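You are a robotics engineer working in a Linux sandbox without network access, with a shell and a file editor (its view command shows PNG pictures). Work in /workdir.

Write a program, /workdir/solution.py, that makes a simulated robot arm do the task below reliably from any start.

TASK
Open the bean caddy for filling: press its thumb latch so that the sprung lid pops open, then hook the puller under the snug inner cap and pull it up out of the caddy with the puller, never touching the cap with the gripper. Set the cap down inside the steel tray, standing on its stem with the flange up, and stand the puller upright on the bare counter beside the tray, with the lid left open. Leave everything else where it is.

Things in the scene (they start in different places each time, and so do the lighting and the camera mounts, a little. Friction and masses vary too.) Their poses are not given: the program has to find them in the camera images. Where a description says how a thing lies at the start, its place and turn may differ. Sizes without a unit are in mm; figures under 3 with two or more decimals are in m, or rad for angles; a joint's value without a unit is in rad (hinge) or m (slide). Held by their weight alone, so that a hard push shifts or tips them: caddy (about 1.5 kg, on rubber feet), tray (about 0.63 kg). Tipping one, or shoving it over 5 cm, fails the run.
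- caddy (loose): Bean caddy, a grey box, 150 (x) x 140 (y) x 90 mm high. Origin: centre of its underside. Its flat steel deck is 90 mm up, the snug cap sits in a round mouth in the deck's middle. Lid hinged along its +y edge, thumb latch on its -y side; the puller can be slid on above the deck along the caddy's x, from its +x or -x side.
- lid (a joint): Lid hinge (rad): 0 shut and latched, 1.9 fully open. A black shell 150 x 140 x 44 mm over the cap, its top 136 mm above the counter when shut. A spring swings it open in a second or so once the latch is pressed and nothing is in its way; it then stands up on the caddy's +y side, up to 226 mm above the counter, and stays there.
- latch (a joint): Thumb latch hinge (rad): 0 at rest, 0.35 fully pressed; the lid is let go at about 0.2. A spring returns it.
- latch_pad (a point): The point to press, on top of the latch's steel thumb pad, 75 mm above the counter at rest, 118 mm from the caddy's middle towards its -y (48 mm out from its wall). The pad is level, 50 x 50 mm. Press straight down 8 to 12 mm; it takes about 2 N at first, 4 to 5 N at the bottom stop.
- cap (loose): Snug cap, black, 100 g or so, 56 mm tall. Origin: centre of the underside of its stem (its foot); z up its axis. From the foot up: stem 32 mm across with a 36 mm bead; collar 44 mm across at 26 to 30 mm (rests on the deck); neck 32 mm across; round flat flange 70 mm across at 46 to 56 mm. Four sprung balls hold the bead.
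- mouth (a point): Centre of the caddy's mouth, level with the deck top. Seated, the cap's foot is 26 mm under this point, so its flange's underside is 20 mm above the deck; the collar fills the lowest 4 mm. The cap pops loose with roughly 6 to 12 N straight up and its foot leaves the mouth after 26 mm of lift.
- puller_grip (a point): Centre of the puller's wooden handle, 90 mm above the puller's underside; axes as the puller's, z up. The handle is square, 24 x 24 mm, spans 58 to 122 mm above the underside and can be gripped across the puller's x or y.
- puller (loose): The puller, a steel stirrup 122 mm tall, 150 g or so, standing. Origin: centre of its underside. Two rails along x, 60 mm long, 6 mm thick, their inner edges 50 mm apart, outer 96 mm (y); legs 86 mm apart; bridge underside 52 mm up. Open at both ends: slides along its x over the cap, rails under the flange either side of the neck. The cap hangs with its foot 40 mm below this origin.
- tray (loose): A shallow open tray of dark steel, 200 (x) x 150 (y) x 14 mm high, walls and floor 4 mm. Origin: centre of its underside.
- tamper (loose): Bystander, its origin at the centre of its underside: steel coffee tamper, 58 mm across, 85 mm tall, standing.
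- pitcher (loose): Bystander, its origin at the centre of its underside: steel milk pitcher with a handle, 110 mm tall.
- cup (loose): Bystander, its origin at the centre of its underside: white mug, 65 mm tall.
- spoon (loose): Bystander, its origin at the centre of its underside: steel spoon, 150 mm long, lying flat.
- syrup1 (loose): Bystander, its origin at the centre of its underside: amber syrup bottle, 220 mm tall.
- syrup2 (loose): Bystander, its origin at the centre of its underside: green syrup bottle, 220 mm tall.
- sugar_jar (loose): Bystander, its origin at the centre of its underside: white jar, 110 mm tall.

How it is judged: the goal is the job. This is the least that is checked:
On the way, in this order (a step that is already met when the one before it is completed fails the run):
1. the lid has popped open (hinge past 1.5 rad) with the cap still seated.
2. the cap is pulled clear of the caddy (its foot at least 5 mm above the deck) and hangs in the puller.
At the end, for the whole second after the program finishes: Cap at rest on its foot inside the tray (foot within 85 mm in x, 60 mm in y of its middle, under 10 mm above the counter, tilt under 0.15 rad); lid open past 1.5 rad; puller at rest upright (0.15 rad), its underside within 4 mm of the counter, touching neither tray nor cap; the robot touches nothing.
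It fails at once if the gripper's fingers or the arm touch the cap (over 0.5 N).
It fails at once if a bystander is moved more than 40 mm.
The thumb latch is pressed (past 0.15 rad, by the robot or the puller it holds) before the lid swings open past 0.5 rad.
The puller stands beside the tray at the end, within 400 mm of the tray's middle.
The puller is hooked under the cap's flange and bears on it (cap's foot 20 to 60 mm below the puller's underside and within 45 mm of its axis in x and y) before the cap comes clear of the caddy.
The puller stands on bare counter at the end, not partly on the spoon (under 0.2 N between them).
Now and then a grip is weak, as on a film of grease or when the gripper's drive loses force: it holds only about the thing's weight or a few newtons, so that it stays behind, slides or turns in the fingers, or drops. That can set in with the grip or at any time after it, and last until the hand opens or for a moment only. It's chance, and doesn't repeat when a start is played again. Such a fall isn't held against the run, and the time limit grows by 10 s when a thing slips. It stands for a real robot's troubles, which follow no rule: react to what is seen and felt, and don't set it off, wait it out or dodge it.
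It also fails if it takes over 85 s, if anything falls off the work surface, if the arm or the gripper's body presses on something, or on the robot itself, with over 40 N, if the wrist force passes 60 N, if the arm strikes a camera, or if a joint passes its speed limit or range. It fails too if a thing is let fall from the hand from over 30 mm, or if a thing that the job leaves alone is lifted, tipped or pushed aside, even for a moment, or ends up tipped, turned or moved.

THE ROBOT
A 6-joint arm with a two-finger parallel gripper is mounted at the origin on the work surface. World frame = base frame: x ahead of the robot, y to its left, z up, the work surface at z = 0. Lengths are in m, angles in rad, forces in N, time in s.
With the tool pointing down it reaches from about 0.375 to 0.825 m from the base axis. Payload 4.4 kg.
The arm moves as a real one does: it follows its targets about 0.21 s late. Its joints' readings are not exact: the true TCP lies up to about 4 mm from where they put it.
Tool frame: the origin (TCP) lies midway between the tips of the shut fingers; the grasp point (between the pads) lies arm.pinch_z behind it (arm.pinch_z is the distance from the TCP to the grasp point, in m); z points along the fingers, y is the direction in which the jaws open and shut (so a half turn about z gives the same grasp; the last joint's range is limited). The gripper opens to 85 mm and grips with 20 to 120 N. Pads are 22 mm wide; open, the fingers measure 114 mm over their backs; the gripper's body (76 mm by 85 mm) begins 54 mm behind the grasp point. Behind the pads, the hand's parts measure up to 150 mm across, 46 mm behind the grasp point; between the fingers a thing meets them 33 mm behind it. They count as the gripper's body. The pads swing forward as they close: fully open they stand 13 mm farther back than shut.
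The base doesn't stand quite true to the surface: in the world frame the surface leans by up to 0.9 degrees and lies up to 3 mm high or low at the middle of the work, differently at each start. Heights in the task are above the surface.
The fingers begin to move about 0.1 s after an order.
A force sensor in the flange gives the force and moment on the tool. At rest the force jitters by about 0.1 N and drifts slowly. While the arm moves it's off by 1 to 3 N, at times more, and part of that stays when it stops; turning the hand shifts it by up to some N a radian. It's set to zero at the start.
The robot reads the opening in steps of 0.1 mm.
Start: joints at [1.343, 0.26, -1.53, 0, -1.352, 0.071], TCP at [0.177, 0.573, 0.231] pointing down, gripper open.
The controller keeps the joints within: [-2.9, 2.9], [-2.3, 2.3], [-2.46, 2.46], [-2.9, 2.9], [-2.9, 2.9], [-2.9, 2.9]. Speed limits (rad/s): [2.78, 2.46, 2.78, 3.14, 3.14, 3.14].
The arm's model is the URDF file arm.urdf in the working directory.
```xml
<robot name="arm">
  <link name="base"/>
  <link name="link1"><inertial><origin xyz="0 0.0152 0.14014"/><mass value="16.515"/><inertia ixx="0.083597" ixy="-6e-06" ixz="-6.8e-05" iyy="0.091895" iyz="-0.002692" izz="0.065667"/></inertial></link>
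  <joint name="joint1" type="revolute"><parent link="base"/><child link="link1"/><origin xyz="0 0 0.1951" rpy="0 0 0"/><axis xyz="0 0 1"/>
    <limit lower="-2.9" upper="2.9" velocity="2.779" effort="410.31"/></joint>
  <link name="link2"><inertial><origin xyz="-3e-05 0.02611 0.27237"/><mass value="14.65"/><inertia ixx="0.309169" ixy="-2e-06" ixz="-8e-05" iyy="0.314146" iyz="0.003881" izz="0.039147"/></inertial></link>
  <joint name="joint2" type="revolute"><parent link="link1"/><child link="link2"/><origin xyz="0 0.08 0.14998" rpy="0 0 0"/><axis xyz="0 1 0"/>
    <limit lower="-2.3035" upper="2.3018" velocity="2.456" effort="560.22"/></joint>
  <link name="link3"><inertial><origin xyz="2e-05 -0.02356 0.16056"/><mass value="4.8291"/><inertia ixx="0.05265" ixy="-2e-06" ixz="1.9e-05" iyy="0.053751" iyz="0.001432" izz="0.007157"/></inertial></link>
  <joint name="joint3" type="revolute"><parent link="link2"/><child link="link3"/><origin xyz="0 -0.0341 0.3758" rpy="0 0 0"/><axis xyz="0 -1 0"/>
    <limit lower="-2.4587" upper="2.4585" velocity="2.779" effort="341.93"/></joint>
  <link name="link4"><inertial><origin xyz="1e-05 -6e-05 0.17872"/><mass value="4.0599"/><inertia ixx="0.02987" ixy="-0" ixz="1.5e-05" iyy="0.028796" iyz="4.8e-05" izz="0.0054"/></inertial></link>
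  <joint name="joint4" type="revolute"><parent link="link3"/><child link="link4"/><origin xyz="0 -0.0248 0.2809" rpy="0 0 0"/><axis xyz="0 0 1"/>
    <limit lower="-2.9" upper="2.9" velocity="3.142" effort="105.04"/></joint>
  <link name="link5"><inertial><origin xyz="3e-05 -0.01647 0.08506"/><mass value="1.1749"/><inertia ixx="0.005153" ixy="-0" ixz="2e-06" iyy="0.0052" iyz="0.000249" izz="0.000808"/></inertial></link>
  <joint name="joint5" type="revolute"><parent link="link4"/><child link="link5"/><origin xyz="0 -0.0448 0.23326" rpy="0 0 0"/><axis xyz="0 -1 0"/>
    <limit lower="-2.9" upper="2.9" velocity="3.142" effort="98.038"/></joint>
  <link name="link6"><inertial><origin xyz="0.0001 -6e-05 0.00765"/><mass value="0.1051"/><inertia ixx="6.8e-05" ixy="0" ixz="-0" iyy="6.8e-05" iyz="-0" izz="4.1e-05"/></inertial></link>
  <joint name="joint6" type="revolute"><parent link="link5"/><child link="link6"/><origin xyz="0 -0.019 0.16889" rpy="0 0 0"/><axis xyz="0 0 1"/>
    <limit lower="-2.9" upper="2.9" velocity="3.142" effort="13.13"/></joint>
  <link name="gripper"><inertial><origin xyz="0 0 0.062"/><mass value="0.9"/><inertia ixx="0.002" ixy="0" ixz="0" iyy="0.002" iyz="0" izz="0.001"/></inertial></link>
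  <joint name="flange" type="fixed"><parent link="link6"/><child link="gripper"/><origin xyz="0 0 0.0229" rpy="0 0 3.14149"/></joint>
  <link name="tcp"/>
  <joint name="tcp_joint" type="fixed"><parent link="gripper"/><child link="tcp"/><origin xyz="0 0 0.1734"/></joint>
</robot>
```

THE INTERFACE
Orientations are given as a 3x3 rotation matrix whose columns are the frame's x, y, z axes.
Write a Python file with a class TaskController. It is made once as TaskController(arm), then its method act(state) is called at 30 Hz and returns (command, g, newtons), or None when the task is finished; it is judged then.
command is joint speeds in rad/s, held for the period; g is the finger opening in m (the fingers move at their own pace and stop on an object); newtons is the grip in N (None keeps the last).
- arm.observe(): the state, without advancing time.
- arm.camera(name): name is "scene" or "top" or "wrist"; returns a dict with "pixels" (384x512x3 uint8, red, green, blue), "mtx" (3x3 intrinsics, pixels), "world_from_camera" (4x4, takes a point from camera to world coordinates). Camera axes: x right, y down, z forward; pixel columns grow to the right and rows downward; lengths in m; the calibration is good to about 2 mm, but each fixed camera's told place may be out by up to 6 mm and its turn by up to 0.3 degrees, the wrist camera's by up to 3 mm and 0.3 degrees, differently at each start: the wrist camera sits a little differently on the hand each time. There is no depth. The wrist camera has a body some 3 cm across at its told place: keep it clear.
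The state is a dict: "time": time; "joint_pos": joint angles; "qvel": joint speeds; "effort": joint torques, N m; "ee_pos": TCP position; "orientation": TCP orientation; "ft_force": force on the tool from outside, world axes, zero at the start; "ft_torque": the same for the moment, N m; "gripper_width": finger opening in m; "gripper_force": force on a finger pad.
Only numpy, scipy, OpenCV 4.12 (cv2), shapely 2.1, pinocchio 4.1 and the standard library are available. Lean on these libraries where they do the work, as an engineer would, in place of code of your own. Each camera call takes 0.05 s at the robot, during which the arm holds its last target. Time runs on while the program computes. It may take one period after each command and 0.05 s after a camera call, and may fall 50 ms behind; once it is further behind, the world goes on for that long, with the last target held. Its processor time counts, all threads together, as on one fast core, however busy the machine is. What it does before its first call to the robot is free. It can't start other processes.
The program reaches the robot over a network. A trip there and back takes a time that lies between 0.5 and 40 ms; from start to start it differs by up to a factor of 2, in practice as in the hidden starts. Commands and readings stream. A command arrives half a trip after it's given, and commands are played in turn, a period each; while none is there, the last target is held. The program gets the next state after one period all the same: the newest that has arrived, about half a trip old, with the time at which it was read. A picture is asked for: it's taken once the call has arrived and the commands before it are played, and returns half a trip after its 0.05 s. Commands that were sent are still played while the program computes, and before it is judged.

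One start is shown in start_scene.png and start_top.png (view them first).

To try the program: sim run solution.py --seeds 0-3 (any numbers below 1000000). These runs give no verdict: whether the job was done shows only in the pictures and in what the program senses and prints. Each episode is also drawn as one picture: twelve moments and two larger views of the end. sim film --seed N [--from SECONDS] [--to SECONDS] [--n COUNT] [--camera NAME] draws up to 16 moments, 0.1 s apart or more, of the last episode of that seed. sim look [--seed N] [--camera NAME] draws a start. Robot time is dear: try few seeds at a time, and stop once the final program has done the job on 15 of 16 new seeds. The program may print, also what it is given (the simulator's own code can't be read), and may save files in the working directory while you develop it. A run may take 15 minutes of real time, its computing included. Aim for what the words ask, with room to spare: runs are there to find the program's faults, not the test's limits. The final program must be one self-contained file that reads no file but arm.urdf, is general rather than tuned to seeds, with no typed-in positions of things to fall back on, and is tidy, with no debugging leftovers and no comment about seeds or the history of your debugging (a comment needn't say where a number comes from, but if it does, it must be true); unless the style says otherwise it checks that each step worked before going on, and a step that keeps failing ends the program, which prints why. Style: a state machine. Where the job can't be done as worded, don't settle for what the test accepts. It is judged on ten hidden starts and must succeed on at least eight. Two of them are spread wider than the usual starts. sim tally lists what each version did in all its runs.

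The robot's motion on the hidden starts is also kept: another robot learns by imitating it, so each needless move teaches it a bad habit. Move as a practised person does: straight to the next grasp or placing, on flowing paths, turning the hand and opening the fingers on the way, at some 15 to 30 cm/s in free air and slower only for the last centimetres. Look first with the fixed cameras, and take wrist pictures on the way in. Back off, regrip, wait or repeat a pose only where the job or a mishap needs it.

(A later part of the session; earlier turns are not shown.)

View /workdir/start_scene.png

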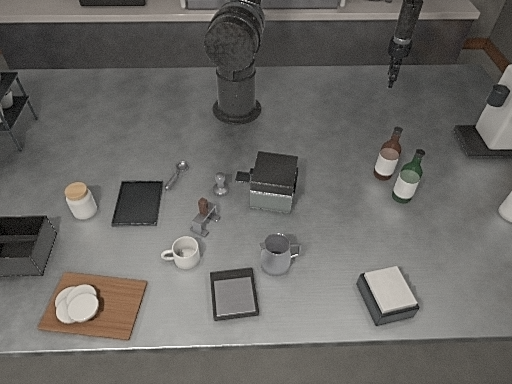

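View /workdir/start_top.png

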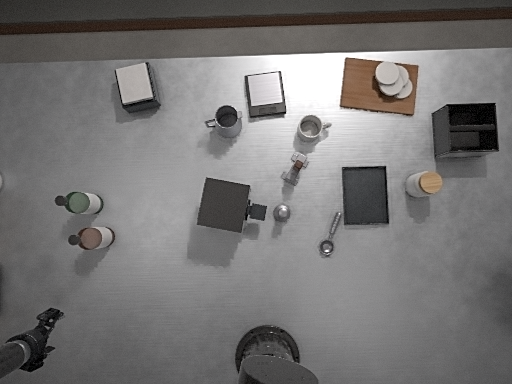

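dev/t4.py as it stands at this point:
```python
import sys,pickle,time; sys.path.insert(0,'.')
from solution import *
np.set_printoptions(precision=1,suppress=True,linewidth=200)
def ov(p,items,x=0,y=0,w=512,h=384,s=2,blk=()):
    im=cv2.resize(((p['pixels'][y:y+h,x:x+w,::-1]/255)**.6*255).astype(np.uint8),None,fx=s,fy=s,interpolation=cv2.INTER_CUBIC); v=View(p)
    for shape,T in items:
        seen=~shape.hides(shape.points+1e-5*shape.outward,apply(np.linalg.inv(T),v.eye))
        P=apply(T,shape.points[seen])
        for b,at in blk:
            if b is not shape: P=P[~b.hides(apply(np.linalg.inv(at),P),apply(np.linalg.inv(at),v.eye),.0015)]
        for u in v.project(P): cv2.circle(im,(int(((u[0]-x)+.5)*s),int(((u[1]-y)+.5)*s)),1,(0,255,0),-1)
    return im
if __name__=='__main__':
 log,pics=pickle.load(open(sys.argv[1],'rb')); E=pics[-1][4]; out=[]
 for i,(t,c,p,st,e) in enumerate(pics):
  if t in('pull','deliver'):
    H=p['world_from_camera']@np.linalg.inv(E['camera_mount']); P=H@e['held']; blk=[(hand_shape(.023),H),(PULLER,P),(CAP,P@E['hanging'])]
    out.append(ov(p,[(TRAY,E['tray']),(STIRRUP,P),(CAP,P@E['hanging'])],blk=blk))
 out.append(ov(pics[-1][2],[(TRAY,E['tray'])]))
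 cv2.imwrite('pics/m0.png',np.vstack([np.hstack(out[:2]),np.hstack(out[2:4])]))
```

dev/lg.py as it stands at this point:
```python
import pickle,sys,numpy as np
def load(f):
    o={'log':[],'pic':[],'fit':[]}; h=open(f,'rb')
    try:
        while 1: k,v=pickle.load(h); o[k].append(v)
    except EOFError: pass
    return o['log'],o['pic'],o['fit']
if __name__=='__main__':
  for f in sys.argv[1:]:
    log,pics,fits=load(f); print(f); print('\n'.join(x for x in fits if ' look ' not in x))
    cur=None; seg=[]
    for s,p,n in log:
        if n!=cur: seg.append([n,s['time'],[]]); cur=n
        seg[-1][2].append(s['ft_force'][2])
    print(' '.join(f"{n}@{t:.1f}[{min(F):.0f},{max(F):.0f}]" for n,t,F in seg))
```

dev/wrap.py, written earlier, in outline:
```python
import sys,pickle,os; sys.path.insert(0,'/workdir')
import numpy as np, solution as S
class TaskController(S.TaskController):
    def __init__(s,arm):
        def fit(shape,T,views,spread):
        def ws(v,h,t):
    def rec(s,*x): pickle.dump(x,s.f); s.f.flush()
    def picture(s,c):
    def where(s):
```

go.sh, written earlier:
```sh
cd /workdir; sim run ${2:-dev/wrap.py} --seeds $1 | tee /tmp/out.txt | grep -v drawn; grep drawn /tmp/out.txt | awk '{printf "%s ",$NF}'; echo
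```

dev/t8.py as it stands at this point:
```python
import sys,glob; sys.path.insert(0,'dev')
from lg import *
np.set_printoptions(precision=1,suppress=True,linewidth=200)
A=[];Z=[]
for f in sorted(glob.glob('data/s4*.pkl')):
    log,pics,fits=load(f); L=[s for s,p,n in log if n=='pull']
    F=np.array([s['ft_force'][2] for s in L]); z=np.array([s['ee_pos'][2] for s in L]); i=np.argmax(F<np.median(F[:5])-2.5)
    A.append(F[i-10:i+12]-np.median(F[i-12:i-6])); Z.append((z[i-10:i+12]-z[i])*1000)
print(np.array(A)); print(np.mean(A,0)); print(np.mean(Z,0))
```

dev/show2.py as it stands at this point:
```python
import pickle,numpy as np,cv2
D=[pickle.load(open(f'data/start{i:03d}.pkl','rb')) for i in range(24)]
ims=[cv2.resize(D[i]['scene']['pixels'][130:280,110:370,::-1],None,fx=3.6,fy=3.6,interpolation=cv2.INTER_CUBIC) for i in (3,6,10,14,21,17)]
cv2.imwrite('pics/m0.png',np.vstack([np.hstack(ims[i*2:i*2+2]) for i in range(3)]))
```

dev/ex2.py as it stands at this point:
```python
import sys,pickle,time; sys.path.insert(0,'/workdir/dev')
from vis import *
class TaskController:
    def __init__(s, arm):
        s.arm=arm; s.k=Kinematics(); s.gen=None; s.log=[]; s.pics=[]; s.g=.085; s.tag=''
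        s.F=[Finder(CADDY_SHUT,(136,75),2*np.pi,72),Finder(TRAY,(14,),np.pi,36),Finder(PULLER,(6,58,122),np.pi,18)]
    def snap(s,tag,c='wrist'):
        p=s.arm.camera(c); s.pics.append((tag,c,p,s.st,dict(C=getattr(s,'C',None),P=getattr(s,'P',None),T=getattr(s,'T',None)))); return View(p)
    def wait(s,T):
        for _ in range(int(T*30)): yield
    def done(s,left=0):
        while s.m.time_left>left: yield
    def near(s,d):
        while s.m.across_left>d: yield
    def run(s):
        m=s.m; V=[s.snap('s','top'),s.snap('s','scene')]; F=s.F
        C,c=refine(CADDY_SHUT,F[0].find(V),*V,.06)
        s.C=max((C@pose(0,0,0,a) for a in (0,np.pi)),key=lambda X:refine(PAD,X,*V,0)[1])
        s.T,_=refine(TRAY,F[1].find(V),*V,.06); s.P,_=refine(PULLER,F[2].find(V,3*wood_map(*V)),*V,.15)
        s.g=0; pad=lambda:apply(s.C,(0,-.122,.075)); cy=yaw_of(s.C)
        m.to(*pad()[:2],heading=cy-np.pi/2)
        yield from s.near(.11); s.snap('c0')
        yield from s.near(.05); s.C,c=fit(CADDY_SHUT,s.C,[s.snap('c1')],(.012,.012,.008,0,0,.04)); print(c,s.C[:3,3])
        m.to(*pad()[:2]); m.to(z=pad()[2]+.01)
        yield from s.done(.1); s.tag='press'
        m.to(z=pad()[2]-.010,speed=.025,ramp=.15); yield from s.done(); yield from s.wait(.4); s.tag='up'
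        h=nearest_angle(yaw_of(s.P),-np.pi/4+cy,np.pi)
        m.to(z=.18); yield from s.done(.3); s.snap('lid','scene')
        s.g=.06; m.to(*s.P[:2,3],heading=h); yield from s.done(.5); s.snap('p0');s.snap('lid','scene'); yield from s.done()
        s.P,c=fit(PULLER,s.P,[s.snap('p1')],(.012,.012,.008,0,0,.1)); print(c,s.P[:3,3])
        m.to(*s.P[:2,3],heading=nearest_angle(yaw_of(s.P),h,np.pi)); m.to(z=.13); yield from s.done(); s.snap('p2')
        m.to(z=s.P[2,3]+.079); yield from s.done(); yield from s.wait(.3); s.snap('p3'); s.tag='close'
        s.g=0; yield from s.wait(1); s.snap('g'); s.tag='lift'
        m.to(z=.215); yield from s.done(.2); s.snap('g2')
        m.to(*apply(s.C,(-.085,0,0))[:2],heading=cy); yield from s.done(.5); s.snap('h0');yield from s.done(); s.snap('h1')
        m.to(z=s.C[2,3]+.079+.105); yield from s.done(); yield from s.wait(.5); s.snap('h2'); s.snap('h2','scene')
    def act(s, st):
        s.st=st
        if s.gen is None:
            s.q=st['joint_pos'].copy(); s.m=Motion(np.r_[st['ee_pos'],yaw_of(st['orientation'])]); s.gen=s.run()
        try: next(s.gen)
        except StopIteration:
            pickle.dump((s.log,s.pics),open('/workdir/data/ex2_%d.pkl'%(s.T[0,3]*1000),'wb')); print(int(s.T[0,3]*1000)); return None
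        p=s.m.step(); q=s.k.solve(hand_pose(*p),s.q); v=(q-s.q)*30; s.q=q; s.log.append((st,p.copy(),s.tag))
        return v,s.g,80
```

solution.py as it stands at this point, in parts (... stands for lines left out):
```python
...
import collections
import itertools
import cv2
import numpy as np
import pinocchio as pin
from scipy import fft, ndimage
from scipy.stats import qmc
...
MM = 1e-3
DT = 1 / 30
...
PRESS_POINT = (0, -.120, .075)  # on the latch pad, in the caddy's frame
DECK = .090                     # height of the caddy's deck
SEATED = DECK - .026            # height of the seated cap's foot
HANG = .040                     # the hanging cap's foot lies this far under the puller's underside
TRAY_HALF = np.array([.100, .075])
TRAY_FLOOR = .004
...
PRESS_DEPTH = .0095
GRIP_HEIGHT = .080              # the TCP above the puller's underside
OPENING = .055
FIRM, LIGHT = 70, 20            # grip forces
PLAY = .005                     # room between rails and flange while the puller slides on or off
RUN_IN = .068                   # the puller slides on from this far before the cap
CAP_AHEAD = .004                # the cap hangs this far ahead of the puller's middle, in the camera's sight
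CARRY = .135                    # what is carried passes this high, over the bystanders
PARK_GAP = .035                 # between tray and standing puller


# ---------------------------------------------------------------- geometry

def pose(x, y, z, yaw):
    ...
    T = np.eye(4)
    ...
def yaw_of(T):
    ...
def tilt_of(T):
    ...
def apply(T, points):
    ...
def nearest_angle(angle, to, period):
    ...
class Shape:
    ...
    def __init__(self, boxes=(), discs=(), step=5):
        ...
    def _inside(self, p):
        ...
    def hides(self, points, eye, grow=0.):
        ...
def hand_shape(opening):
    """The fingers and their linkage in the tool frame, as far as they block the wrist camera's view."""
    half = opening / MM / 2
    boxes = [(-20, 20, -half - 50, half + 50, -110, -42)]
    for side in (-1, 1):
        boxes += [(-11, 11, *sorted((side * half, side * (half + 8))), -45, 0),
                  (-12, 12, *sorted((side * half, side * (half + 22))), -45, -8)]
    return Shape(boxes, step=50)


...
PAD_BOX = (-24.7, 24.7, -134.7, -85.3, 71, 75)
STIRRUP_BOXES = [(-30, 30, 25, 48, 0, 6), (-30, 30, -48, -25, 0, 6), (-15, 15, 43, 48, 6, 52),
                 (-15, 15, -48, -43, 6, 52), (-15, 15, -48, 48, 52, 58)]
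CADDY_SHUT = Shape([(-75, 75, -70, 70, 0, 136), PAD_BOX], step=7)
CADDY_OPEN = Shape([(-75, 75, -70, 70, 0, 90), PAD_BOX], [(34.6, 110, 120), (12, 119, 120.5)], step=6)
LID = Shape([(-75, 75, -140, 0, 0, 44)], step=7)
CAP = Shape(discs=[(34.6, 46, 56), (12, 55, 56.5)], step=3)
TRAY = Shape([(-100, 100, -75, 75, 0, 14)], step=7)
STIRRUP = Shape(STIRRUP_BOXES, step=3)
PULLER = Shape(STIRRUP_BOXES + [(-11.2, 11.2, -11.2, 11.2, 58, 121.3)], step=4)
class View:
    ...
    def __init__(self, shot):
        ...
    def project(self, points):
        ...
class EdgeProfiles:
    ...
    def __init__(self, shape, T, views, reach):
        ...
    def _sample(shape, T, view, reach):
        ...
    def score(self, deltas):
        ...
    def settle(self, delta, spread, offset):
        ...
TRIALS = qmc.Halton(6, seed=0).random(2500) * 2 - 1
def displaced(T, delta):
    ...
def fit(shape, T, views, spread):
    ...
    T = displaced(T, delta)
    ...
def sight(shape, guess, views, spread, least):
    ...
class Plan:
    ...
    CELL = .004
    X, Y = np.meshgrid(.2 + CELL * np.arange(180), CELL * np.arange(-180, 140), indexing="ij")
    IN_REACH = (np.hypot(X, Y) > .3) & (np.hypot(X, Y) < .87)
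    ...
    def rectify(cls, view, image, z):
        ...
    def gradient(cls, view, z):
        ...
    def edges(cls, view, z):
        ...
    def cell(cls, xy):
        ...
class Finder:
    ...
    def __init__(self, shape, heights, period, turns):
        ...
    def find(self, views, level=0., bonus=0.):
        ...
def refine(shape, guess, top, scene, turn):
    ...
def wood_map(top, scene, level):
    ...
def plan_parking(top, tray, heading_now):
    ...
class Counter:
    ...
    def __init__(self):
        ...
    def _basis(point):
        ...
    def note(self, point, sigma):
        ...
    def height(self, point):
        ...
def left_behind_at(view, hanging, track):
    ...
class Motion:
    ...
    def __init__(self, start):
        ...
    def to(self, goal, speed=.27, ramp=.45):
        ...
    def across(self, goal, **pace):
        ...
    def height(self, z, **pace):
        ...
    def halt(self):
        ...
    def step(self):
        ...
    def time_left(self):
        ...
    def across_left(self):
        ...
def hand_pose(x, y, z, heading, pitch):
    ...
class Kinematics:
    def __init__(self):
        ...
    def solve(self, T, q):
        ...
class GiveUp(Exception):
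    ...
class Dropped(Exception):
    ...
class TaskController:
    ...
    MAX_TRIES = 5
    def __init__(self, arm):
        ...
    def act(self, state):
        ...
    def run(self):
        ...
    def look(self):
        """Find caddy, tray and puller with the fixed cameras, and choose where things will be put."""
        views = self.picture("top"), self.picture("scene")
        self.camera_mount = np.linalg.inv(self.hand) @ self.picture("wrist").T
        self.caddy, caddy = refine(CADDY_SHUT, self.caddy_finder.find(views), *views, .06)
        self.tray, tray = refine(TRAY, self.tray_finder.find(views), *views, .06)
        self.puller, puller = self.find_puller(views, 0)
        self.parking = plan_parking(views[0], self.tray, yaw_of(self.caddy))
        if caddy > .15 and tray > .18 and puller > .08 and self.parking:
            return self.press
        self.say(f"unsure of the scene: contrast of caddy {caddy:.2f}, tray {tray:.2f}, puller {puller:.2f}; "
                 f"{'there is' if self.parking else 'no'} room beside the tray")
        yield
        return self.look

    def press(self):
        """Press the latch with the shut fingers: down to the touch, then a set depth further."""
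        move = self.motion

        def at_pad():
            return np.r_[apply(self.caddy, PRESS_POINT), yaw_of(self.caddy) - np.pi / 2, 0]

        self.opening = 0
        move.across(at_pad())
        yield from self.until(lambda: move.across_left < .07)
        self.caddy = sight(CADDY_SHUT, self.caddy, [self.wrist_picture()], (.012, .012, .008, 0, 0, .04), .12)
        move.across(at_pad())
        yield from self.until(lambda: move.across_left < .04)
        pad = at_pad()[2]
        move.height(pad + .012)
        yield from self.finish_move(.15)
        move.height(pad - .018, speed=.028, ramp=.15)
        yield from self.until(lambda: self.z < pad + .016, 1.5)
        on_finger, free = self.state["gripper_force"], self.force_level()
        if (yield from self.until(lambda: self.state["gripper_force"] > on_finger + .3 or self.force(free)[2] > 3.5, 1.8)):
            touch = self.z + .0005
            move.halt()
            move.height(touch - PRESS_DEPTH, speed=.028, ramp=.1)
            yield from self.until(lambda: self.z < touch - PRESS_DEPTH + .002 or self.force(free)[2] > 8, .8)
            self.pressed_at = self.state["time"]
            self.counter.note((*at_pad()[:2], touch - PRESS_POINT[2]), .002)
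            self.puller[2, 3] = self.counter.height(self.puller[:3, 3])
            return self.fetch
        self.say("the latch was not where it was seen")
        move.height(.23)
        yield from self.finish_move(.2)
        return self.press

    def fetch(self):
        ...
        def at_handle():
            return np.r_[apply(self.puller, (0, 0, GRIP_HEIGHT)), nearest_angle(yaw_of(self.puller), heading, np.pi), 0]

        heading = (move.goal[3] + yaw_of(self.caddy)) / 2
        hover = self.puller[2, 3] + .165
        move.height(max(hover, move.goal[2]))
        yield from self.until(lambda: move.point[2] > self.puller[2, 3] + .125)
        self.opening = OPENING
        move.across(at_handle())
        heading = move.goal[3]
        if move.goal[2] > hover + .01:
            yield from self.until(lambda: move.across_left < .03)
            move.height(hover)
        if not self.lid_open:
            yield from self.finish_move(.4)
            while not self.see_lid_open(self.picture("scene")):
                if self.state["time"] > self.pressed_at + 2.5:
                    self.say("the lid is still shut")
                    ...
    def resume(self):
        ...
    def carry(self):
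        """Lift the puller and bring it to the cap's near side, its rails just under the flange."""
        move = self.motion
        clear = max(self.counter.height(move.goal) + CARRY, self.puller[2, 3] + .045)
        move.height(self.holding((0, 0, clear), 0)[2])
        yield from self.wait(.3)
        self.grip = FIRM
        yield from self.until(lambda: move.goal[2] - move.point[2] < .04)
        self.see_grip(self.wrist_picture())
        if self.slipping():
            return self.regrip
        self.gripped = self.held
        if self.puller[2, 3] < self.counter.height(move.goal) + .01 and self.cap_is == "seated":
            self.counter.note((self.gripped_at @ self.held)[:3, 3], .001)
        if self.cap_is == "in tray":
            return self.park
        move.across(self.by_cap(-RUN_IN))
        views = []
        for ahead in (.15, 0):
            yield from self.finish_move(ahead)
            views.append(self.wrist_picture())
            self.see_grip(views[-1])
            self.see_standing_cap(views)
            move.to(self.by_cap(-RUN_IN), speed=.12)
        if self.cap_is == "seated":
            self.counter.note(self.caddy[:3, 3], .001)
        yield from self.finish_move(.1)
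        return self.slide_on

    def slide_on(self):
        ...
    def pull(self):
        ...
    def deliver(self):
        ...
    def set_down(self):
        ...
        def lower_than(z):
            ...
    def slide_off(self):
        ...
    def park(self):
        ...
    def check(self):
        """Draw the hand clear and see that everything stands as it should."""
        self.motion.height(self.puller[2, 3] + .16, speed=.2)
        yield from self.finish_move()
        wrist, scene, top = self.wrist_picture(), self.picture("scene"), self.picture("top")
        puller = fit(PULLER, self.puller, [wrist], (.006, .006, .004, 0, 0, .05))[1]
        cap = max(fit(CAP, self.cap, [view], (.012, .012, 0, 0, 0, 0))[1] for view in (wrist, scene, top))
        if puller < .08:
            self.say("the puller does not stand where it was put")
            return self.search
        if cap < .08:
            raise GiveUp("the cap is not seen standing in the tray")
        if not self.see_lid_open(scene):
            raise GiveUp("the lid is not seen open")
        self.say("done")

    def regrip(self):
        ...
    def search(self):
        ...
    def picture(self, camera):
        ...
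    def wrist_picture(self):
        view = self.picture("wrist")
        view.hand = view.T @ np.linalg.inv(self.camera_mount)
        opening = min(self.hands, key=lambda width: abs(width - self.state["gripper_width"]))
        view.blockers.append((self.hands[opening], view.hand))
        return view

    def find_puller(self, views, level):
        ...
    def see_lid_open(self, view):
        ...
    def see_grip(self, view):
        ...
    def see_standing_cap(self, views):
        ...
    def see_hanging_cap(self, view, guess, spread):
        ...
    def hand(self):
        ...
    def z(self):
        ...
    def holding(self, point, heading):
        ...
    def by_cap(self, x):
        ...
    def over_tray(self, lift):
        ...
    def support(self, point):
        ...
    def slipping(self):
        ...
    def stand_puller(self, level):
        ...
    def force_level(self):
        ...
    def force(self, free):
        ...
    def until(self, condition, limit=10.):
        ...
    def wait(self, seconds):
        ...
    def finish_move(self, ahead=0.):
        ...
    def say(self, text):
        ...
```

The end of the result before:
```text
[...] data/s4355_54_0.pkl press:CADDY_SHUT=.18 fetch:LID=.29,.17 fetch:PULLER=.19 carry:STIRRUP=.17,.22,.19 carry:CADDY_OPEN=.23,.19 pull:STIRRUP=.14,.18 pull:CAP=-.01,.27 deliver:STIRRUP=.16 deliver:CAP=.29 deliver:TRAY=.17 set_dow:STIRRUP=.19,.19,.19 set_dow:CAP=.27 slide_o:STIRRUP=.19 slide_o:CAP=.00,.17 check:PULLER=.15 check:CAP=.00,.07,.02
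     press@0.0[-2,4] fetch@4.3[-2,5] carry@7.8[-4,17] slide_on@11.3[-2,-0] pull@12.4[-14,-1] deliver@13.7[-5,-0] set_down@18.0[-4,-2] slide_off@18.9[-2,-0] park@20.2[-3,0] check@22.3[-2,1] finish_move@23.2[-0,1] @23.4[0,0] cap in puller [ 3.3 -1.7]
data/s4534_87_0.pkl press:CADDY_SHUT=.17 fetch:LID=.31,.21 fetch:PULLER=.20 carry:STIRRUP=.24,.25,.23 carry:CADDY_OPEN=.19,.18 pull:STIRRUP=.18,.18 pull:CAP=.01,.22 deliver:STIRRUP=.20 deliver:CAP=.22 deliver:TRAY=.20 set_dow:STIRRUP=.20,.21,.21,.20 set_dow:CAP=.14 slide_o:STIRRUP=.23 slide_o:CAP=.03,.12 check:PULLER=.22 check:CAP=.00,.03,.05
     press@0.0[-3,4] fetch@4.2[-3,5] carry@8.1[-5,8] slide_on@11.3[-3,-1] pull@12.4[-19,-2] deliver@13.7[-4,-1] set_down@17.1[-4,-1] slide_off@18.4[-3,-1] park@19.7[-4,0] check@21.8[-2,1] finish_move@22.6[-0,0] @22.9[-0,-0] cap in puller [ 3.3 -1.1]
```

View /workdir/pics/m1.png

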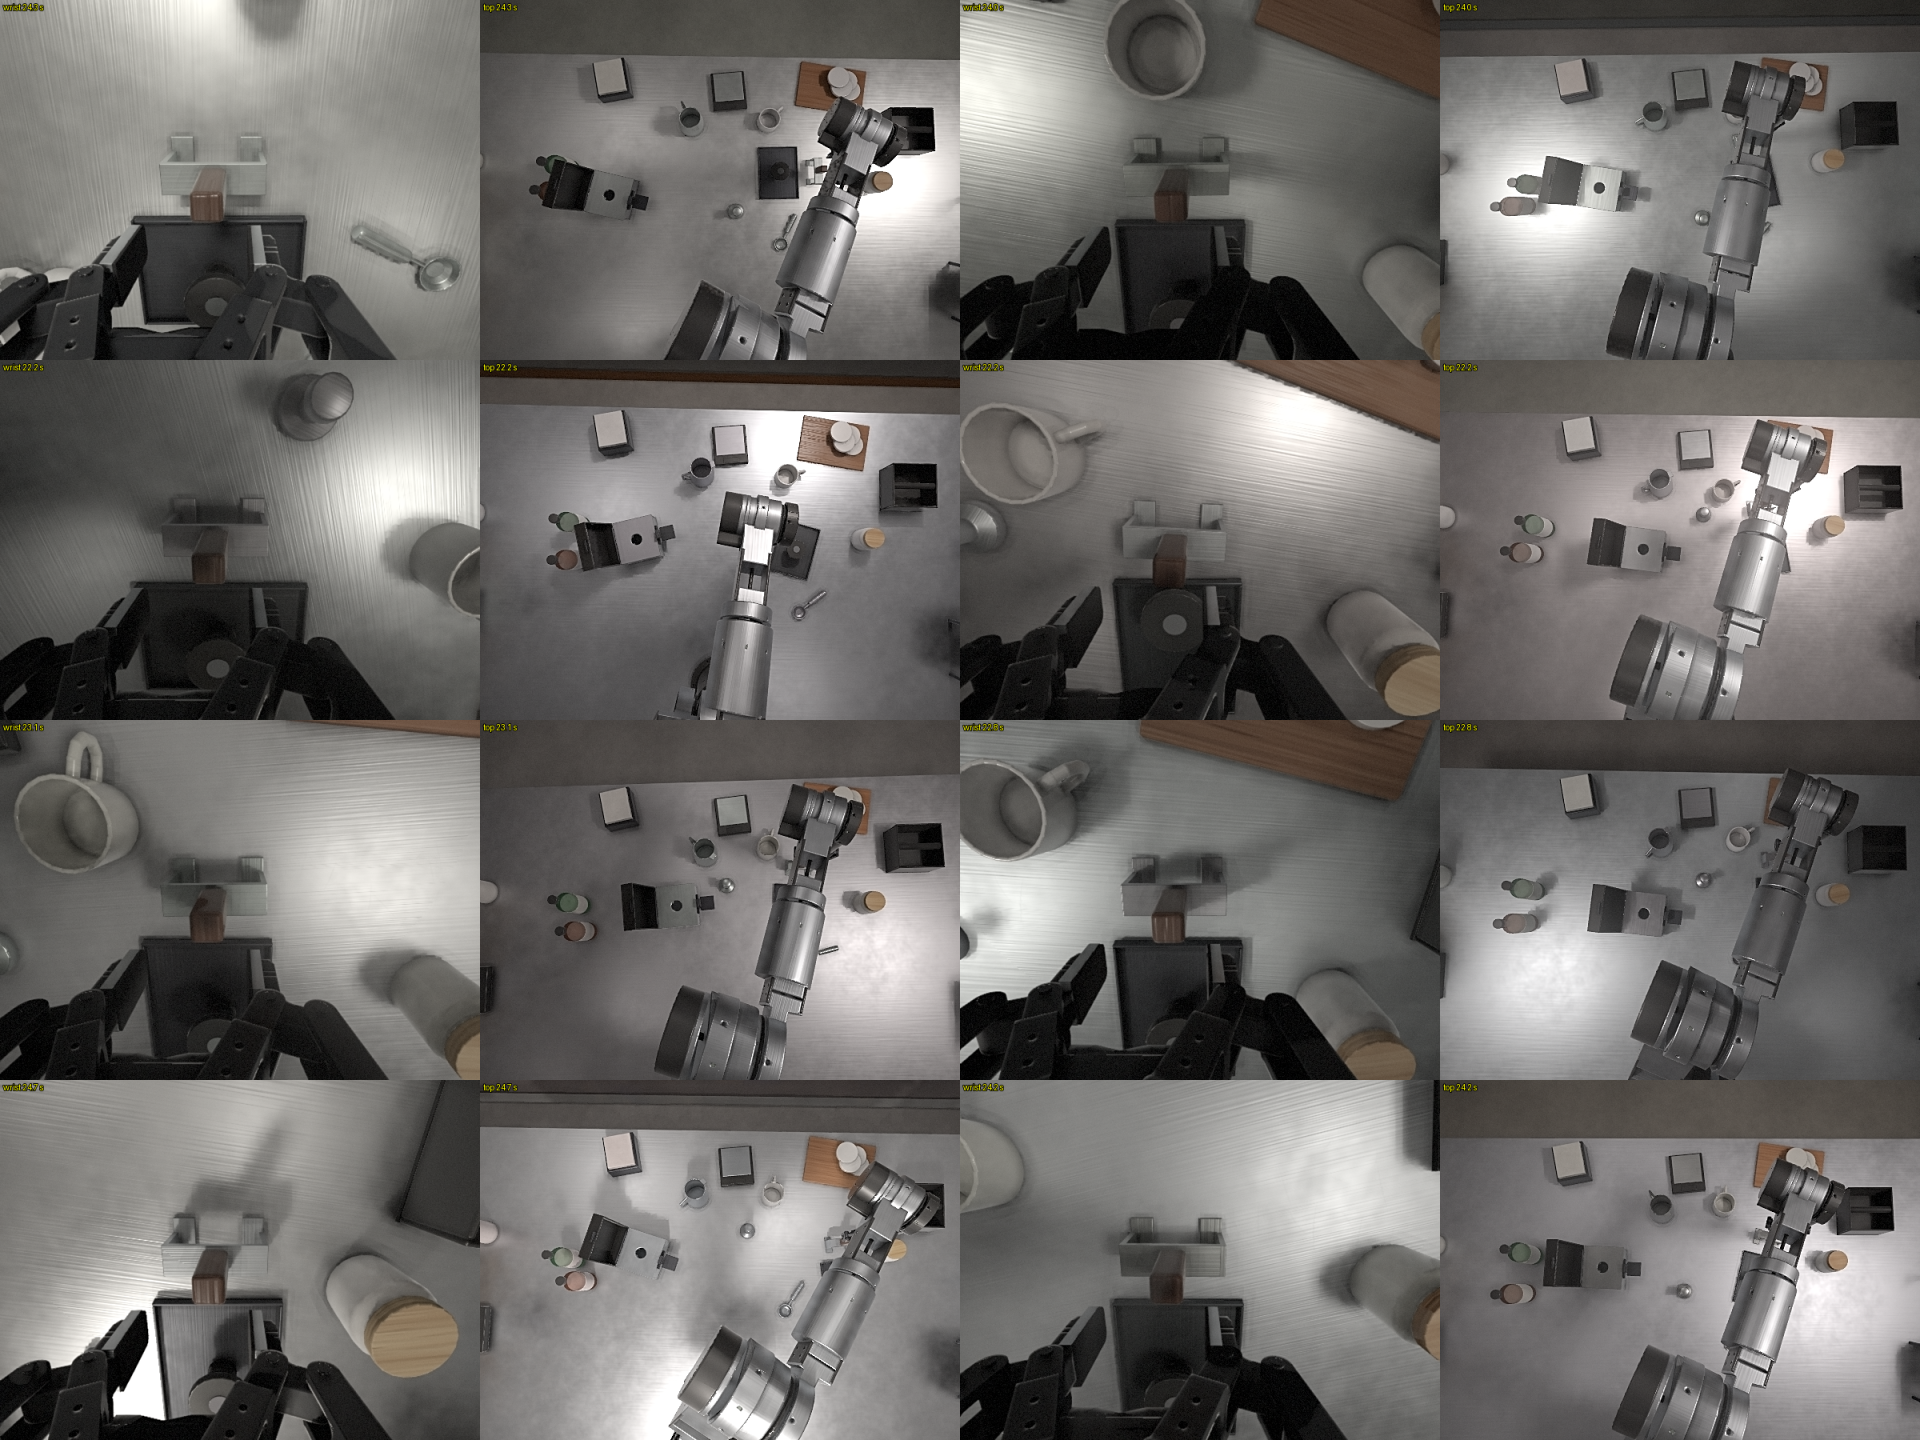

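```bash
cd /workdir; python3 - <<'E'
s=open('solution.py').read()
i=s.index("    boxes = [(-20, 20, -half - 50"); j=s.index("    return Shape(boxes, step=50)")
s=s[:i]+'''    boxes = [(-30, 30, -42, 42, -110, -73)]
    for side, (x, y0, y1, z0, z1) in itertools.product((-1, 1), [(11, 0, 8, -45, 0), (12, 0, 22, -45, -8),
                                                                  (18, -3, 50, -110, -42), (18, -12, 0, -110, -58)]):
        boxes.append((-x, x, *sorted((side * (half + y0), side * (half + y1))), z0, z1))
'''+s[j:]
open('solution.py','w').write(s)
E
cat > dev/t9.py <<'E'
import sys,glob; sys.path.insert(0,'dev')
from t4 import *; from lg import load
out=[]
for f in ('4344_155','4300_238','4355_54','4534_87'):
    log,pics,fits=load(f'data/s{f}_0.pkl'); p=[p for p in pics if p[0]=='press'][0]; e=[p for p in pics if p[0]=='fetch'][0][4]
    out.append(ov(p[2],[(CADDY_SHUT,e['caddy'])],s=1))
for f in ('4344_155','4300_238','4355_54','4534_87'):
    log,pics,fits=load(f'data/s{f}_0.pkl'); p=[p for p in pics if p[0]=='carry'][-1]; e=pics[-1][4]
    out.append(ov(p[2],[(CADDY_OPEN,e['caddy'])],s=1))
HS=hand_shape(.055)
for f in sorted(glob.glob('data/s4*.pkl')):
    log,pics,fits=load(f); p=[p for p in pics if p[0]=='check'][0]; v=View(p[2]); e=p[4]; H=v.T@np.linalg.inv(e['camera_mount']); v.blockers=[(HS,H)]
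    X,c=fit(CAP,e['cap'],[v],(.006,.006,0,0,0,0)); c0=fit(CAP,e['cap']@pose(.02,.02,0,0),[v],(.006,.006,0,0,0,0))[1]
    sc=View(pics[1][2]); hinge=e['caddy']@pose(0,.07,.092,0)
    print(f,round(c,2),round(c0,2),(X-e['cap'])[:2,3]*1000,'lid when shut',[round(float(fit(LID,displaced(hinge,(0,0,0,-a,0,0)),[sc],(.008,.008,.008,0,0,0))[1]),2) for a in (1.9,0)])
    if len(out)<12 and f[6:10] in('4355','4534','4643','4755','4799'):
        im=ov(p[2],[(CAP,X)],s=1,blk=v.blockers); g=np.stack(np.meshgrid(np.arange(0,512,4),np.arange(0,384,4)),-1).reshape(-1,2); P=apply(v.T,(np.c_[g,np.ones(len(g))]@np.linalg.inv(v.K).T)*.3); B=np.linalg.inv(H); m=HS.hides(apply(B,P),apply(B,v.eye)); im[g[m,1],g[m,0]]=(0,0,255); out.append(im)
cv2.imwrite('pics/m0.png',np.vstack([np.hstack(out[i:i+4]) for i in (0,4,8)]))
E
OMP_NUM_THREADS=1 python3 dev/t9.py
```

View /workdir/pics/m0.png

```text
data/s4186_15_0.pkl 0.25 0.0 [ 0.7 -0.2] lid when shut [0.05, 0.36]
data/s4300_238_0.pkl 0.17 0.0 [2.6 0.1] lid when shut [0.05, 0.29]
data/s4344_155_0.pkl 0.0 0.0 [0. 0.] lid when shut [0.07, 0.33]
data/s4355_54_0.pkl 0.0 0.0 [0. 0.] lid when shut [0.09, 0.34]
data/s4363_206_0.pkl 0.22 0.0 [ 0.4 -0.7] lid when shut [0.08, 0.28]
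data/s4378_413_0.pkl 0.0 0.04 [0. 0.] lid when shut [0.08, 0.29]
data/s4385_298_0.pkl 0.22 0.0 [1.4 0.2] lid when shut [0.07, 0.33]
data/s4407_218_0.pkl 0.19 0.0 [ 2.1 -1.3] lid when shut [0.06, 0.3]
data/s4424_160_0.pkl 0.0 0.0 [0. 0.] lid when shut [0.04, 0.33]
data/s4441_108_0.pkl 0.0 0.0 [0. 0.] lid when shut [0.06, 0.29]
data/s4458_268_0.pkl 0.0 0.0 [0. 0.] lid when shut [0.07, 0.32]
data/s4482_50_0.pkl 0.0 0.04 [0. 0.] lid when shut [0.05, 0.31]
data/s4530_323_0.pkl 0.0 0.04 [0. 0.] lid when shut [0.03, 0.29]
data/s4533_318_0.pkl 0.0 0.02 [0. 0.] lid when shut [0.06, 0.3]
data/s4534_87_0.pkl 0.0 0.0 [0. 0.] lid when shut [0.04, 0.32]
data/s4643_230_0.pkl 0.0 0.0 [0. 0.] lid when shut [0.07, 0.33]
data/s4688_358_0.pkl 0.16 0.0 [ 1.3 -0.6] lid when shut [0.05, 0.3]
data/s4755_178_0.pkl 0.0 0.0 [0. 0.] lid when shut [0.07, 0.31]
data/s4799_90_0.pkl 0.0 0.0 [0. 0.] lid when shut [-0.02, 0.31]
data/s4807_84_0.pkl 0.0 0.0 [0. 0.] lid when shut [0.06, 0.38]
```

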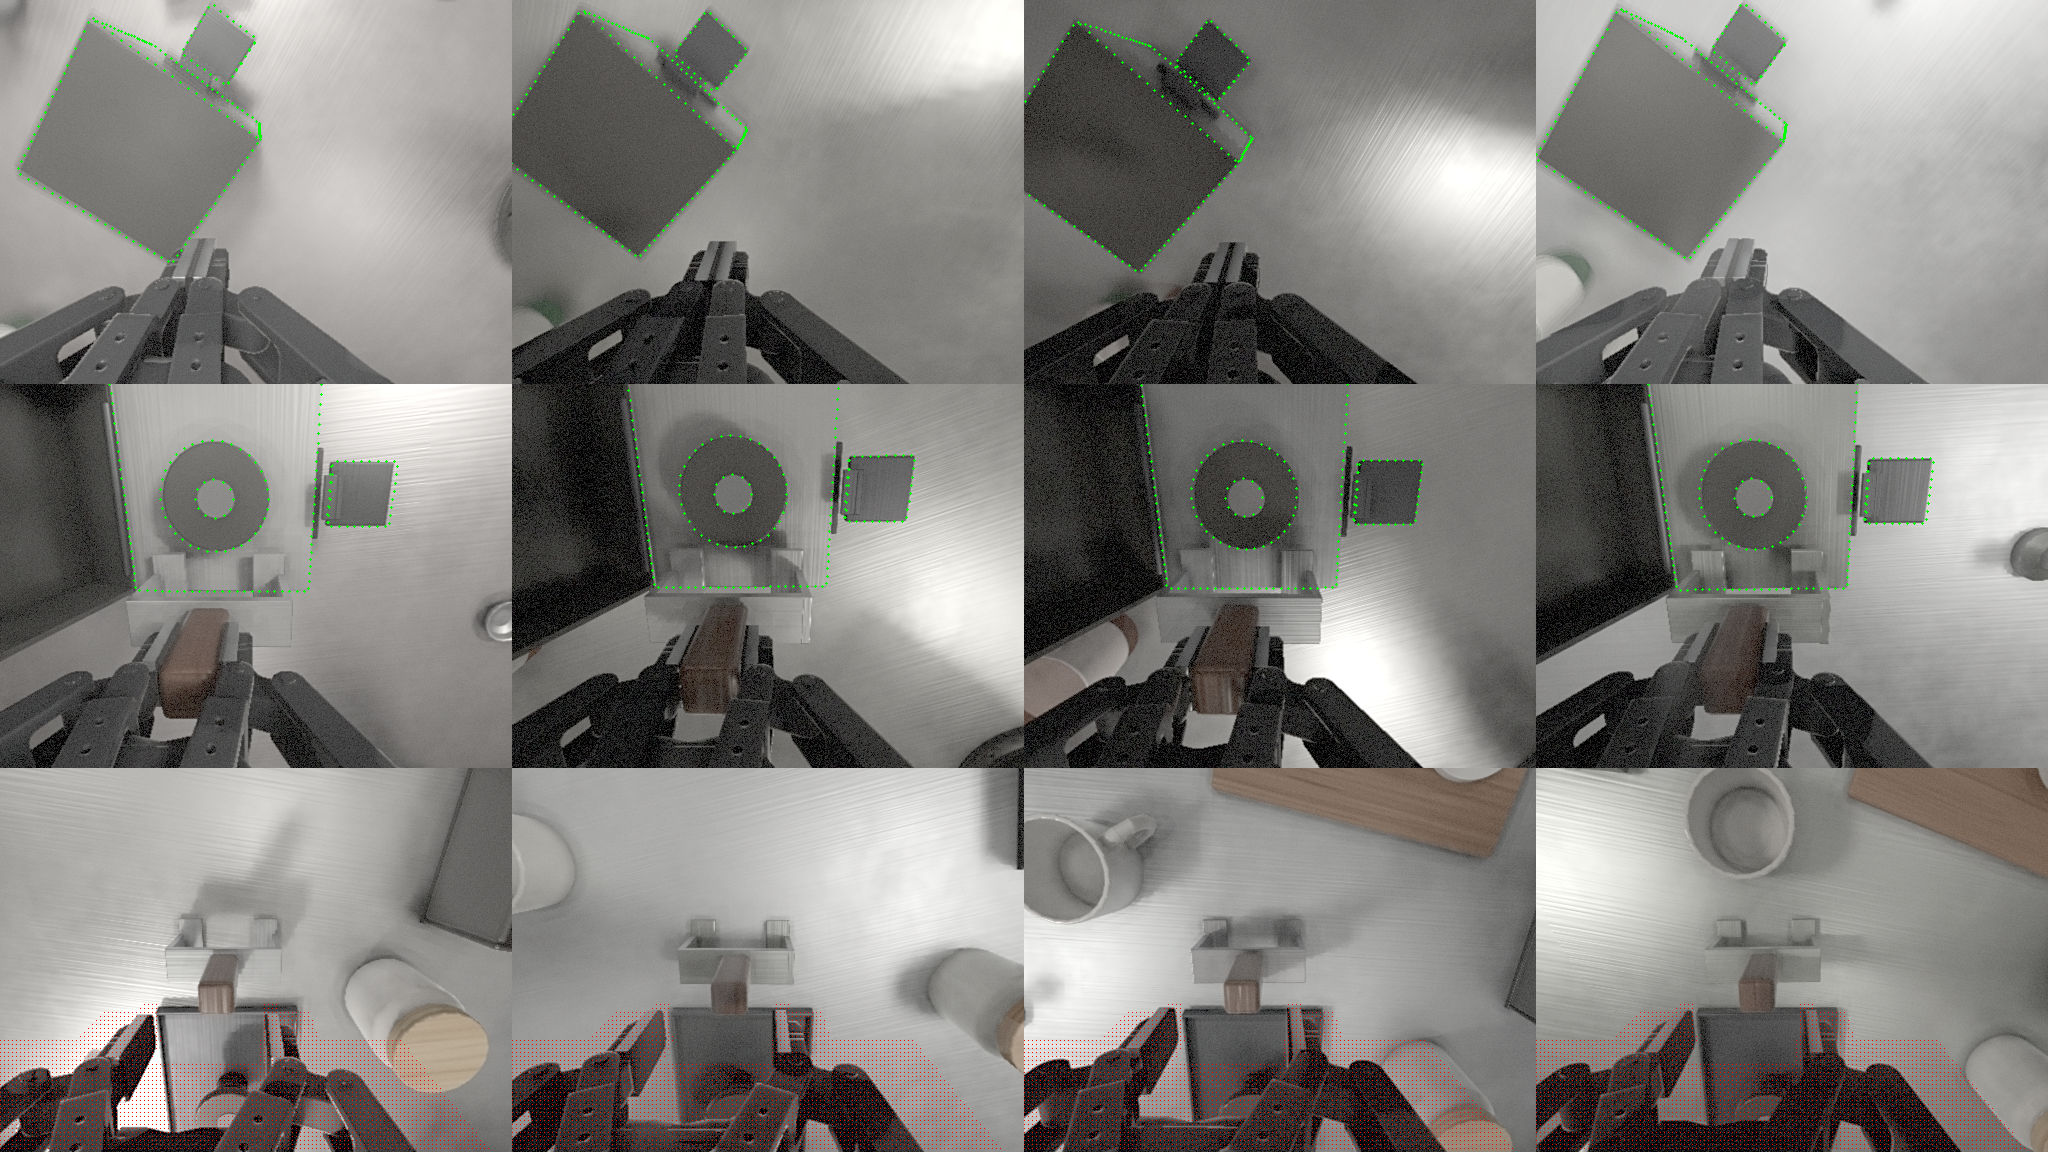

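```bash
cd /workdir; python3 - <<'E'
s=open('solution.py').read()
def R(a,b):
    global s
    assert s.count(a)==1,(s.count(a),a); s=s.replace(a,b)
R("(-30, 30, -42, 42, -110, -73)","(-35, 35, -42, 42, -120, -95)")
R("(18, -12, 0, -110, -58)","(18, -10, 0, -110, -66)")
R("for ahead in (.15, 0):","for ahead in (.07, 0):")
R("self.puller[2, 3] + .16, speed=.2","self.puller[2, 3] + .18, speed=.22")
R("        move.across(at_pad())\n        yield from self.until(lambda: move.across_left < .07)","        move.to(np.r_[at_pad()[:2], TRAVEL, at_pad()[3:]])\n        yield from self.until(lambda: move.across_left < .07)")
s=s.replace("move.height(.23)","move.height(TRAVEL)")
R("CARRY = .135 ","TRAVEL = .245                   # the empty hand passes this high, over the bottles\nCARRY = .135 ")
open('solution.py','w').write(s)
E
OMP_NUM_THREADS=1 python3 dev/t9.py | cut -c1-45
cat > dev/drop.py <<'E'
import sys,json,os; sys.path.insert(0,'/workdir/dev')
import wrap
# scenario by top-camera signature: (state, delay, seconds loose, opening)
class TaskController(wrap.TaskController):
    t0=None; plan=None
    def act(s,st):
        r=super().act(st)
        if r is None: return r
        if s.plan is None: s.plan=json.load(open('/workdir/dev/plan.json'))[os.path.basename(s.f.name)[1:5]]; print('plan',s.plan)
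        name,delay,dur,g=s.plan
        if s.t0 is None and s.cur==name: s.t0=st['time']+delay
        if s.t0 is not None and s.t0<=st['time']<s.t0+dur: return r[0],max(g,r[1]),r[2]
        return r
E
# seeds 0..3 = 4482 4458 4385 4363
echo '{"4482":["carry",0.0,0.7,0.0245],"4458":["pull",0.2,0.8,0.0245],"4385":["carry",1.3,0.4,0.0245],"4363":["deliver",1.5,0.4,0.0245]}' > dev/plan.json
bash dev/go.sh 0-3 dev/drop.py
```

```text
data/s4186_15_0.pkl 0.25 0.0 [ 0.7 -0.2] lid 
data/s4300_238_0.pkl 0.17 0.0 [2.6 0.1] lid w
data/s4344_155_0.pkl 0.0 0.0 [-3.5 -1.6] lid 
data/s4355_54_0.pkl 0.28 0.02 [-0.1 -0.8] lid
data/s4363_206_0.pkl 0.22 0.0 [ 0.4 -0.7] lid
data/s4378_413_0.pkl 0.19 0.04 [-0.9 -0.8] li
data/s4385_298_0.pkl 0.22 0.0 [1.4 0.2] lid w
data/s4407_218_0.pkl 0.19 0.0 [ 2.1 -1.3] lid
data/s4424_160_0.pkl 0.14 0.04 [ 1.2 -0.9] li
data/s4441_108_0.pkl 0.16 0.01 [0.9 0.3] lid 
data/s4458_268_0.pkl 0.0 0.0 [0. 0.] lid when
data/s4482_50_0.pkl 0.16 0.03 [-0.8 -0.9] lid
data/s4530_323_0.pkl 0.11 0.03 [-0.7  0.4] li
data/s4533_318_0.pkl 0.2 0.04 [ 0.2 -0. ] lid
data/s4534_87_0.pkl 0.19 0.03 [ 0.3 -0.5] lid
data/s4643_230_0.pkl 0.19 0.02 [ 2.3 -2.6] li
data/s4688_358_0.pkl 0.16 0.0 [ 1.3 -0.6] lid
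data/s4755_178_0.pkl 0.0 -0.01 [-6.4 -1.6] li
data/s4799_90_0.pkl 0.16 0.01 [ 3.3 -3. ] lid
data/s4807_84_0.pkl 0.02 0.03 [3.8 2.8] lid w
seed 0: ran (25.79 s, 0.18 s of it while the program computed)
  peaks (forces smoothed over 0.04 s; joint_speed as a share of its limit): {'wrist_N': 14.23, 'joint_speed': 0.34}
  printed:
    log data/s4482_50_1.pkl
    plan ['carry', 0.0, 0.7, 0.0245]
      8.0 s  the grip is weak: putting the puller down
      8.3 s  the puller has slipped out of the fingers
    rise -0.0 at 0.5 floor 0.5; rise 2.8 at -3.1 floor -0.2;  24.3 s  done
seed 1: ran (32.87 s, 0.3 s of it while the program computed)
  peaks (forces smoothed over 0.04 s; joint_speed as a share of its limit): {'wrist_N': 12.66, 'joint_speed': 0.58}
  printed:
    log data/s4458_268_1.pkl
    plan ['pull', 0.2, 0.8, 0.0245]
     13.3 s  the grip is weak: putting the puller down
     18.2 s  the grip is weak: putting the puller down
    rise 0.0 at -0.3 floor -0.5; rise 5.7 at -3.8 floor 1.6;  31.4 s  done
seed 2: ran (14.57 s, 0.11 s of it while the program computed)
  peaks (forces smoothed over 0.04 s; joint_speed as a share of its limit): {'wrist_N': 15.12, 'joint_speed': 0.57}
  printed:
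    log data/s4385_298_1.pkl
    plan ['carry', 1.3, 0.4, 0.0245]
      9.9 s  the puller has slipped out of the fingers
     13.1 s  giving up: the puller is not seen standing anywhere
seed 3: ran (42.48 s, 0.17 s of it while the program computed)
  peaks (forces smoothed over 0.04 s; joint_speed as a share of its limit): {'wrist_N': 15.56, 'joint_speed': 0.52}
  printed:
    log data/s4363_206_1.pkl
    plan ['deliver', 1.5, 0.4, 0.0245]
     15.8 s  the puller has slipped out of the fingers
     23.8 s  the grip is weak: putting the puller down
     23.9 s  the puller has slipped out of the fingers
     32.2 s  the cap did not come with the puller
     36.6 s  the cap did not come with the puller
     41.0 s  the cap did not come with the puller
     41.0 s  giving up: the step 'carry' keeps failing
4 run
/workdir/pics/film_57_0.png /workdir/pics/film_57_1.png /workdir/pics/film_57_2.png /workdir/pics/film_57_3.png
```

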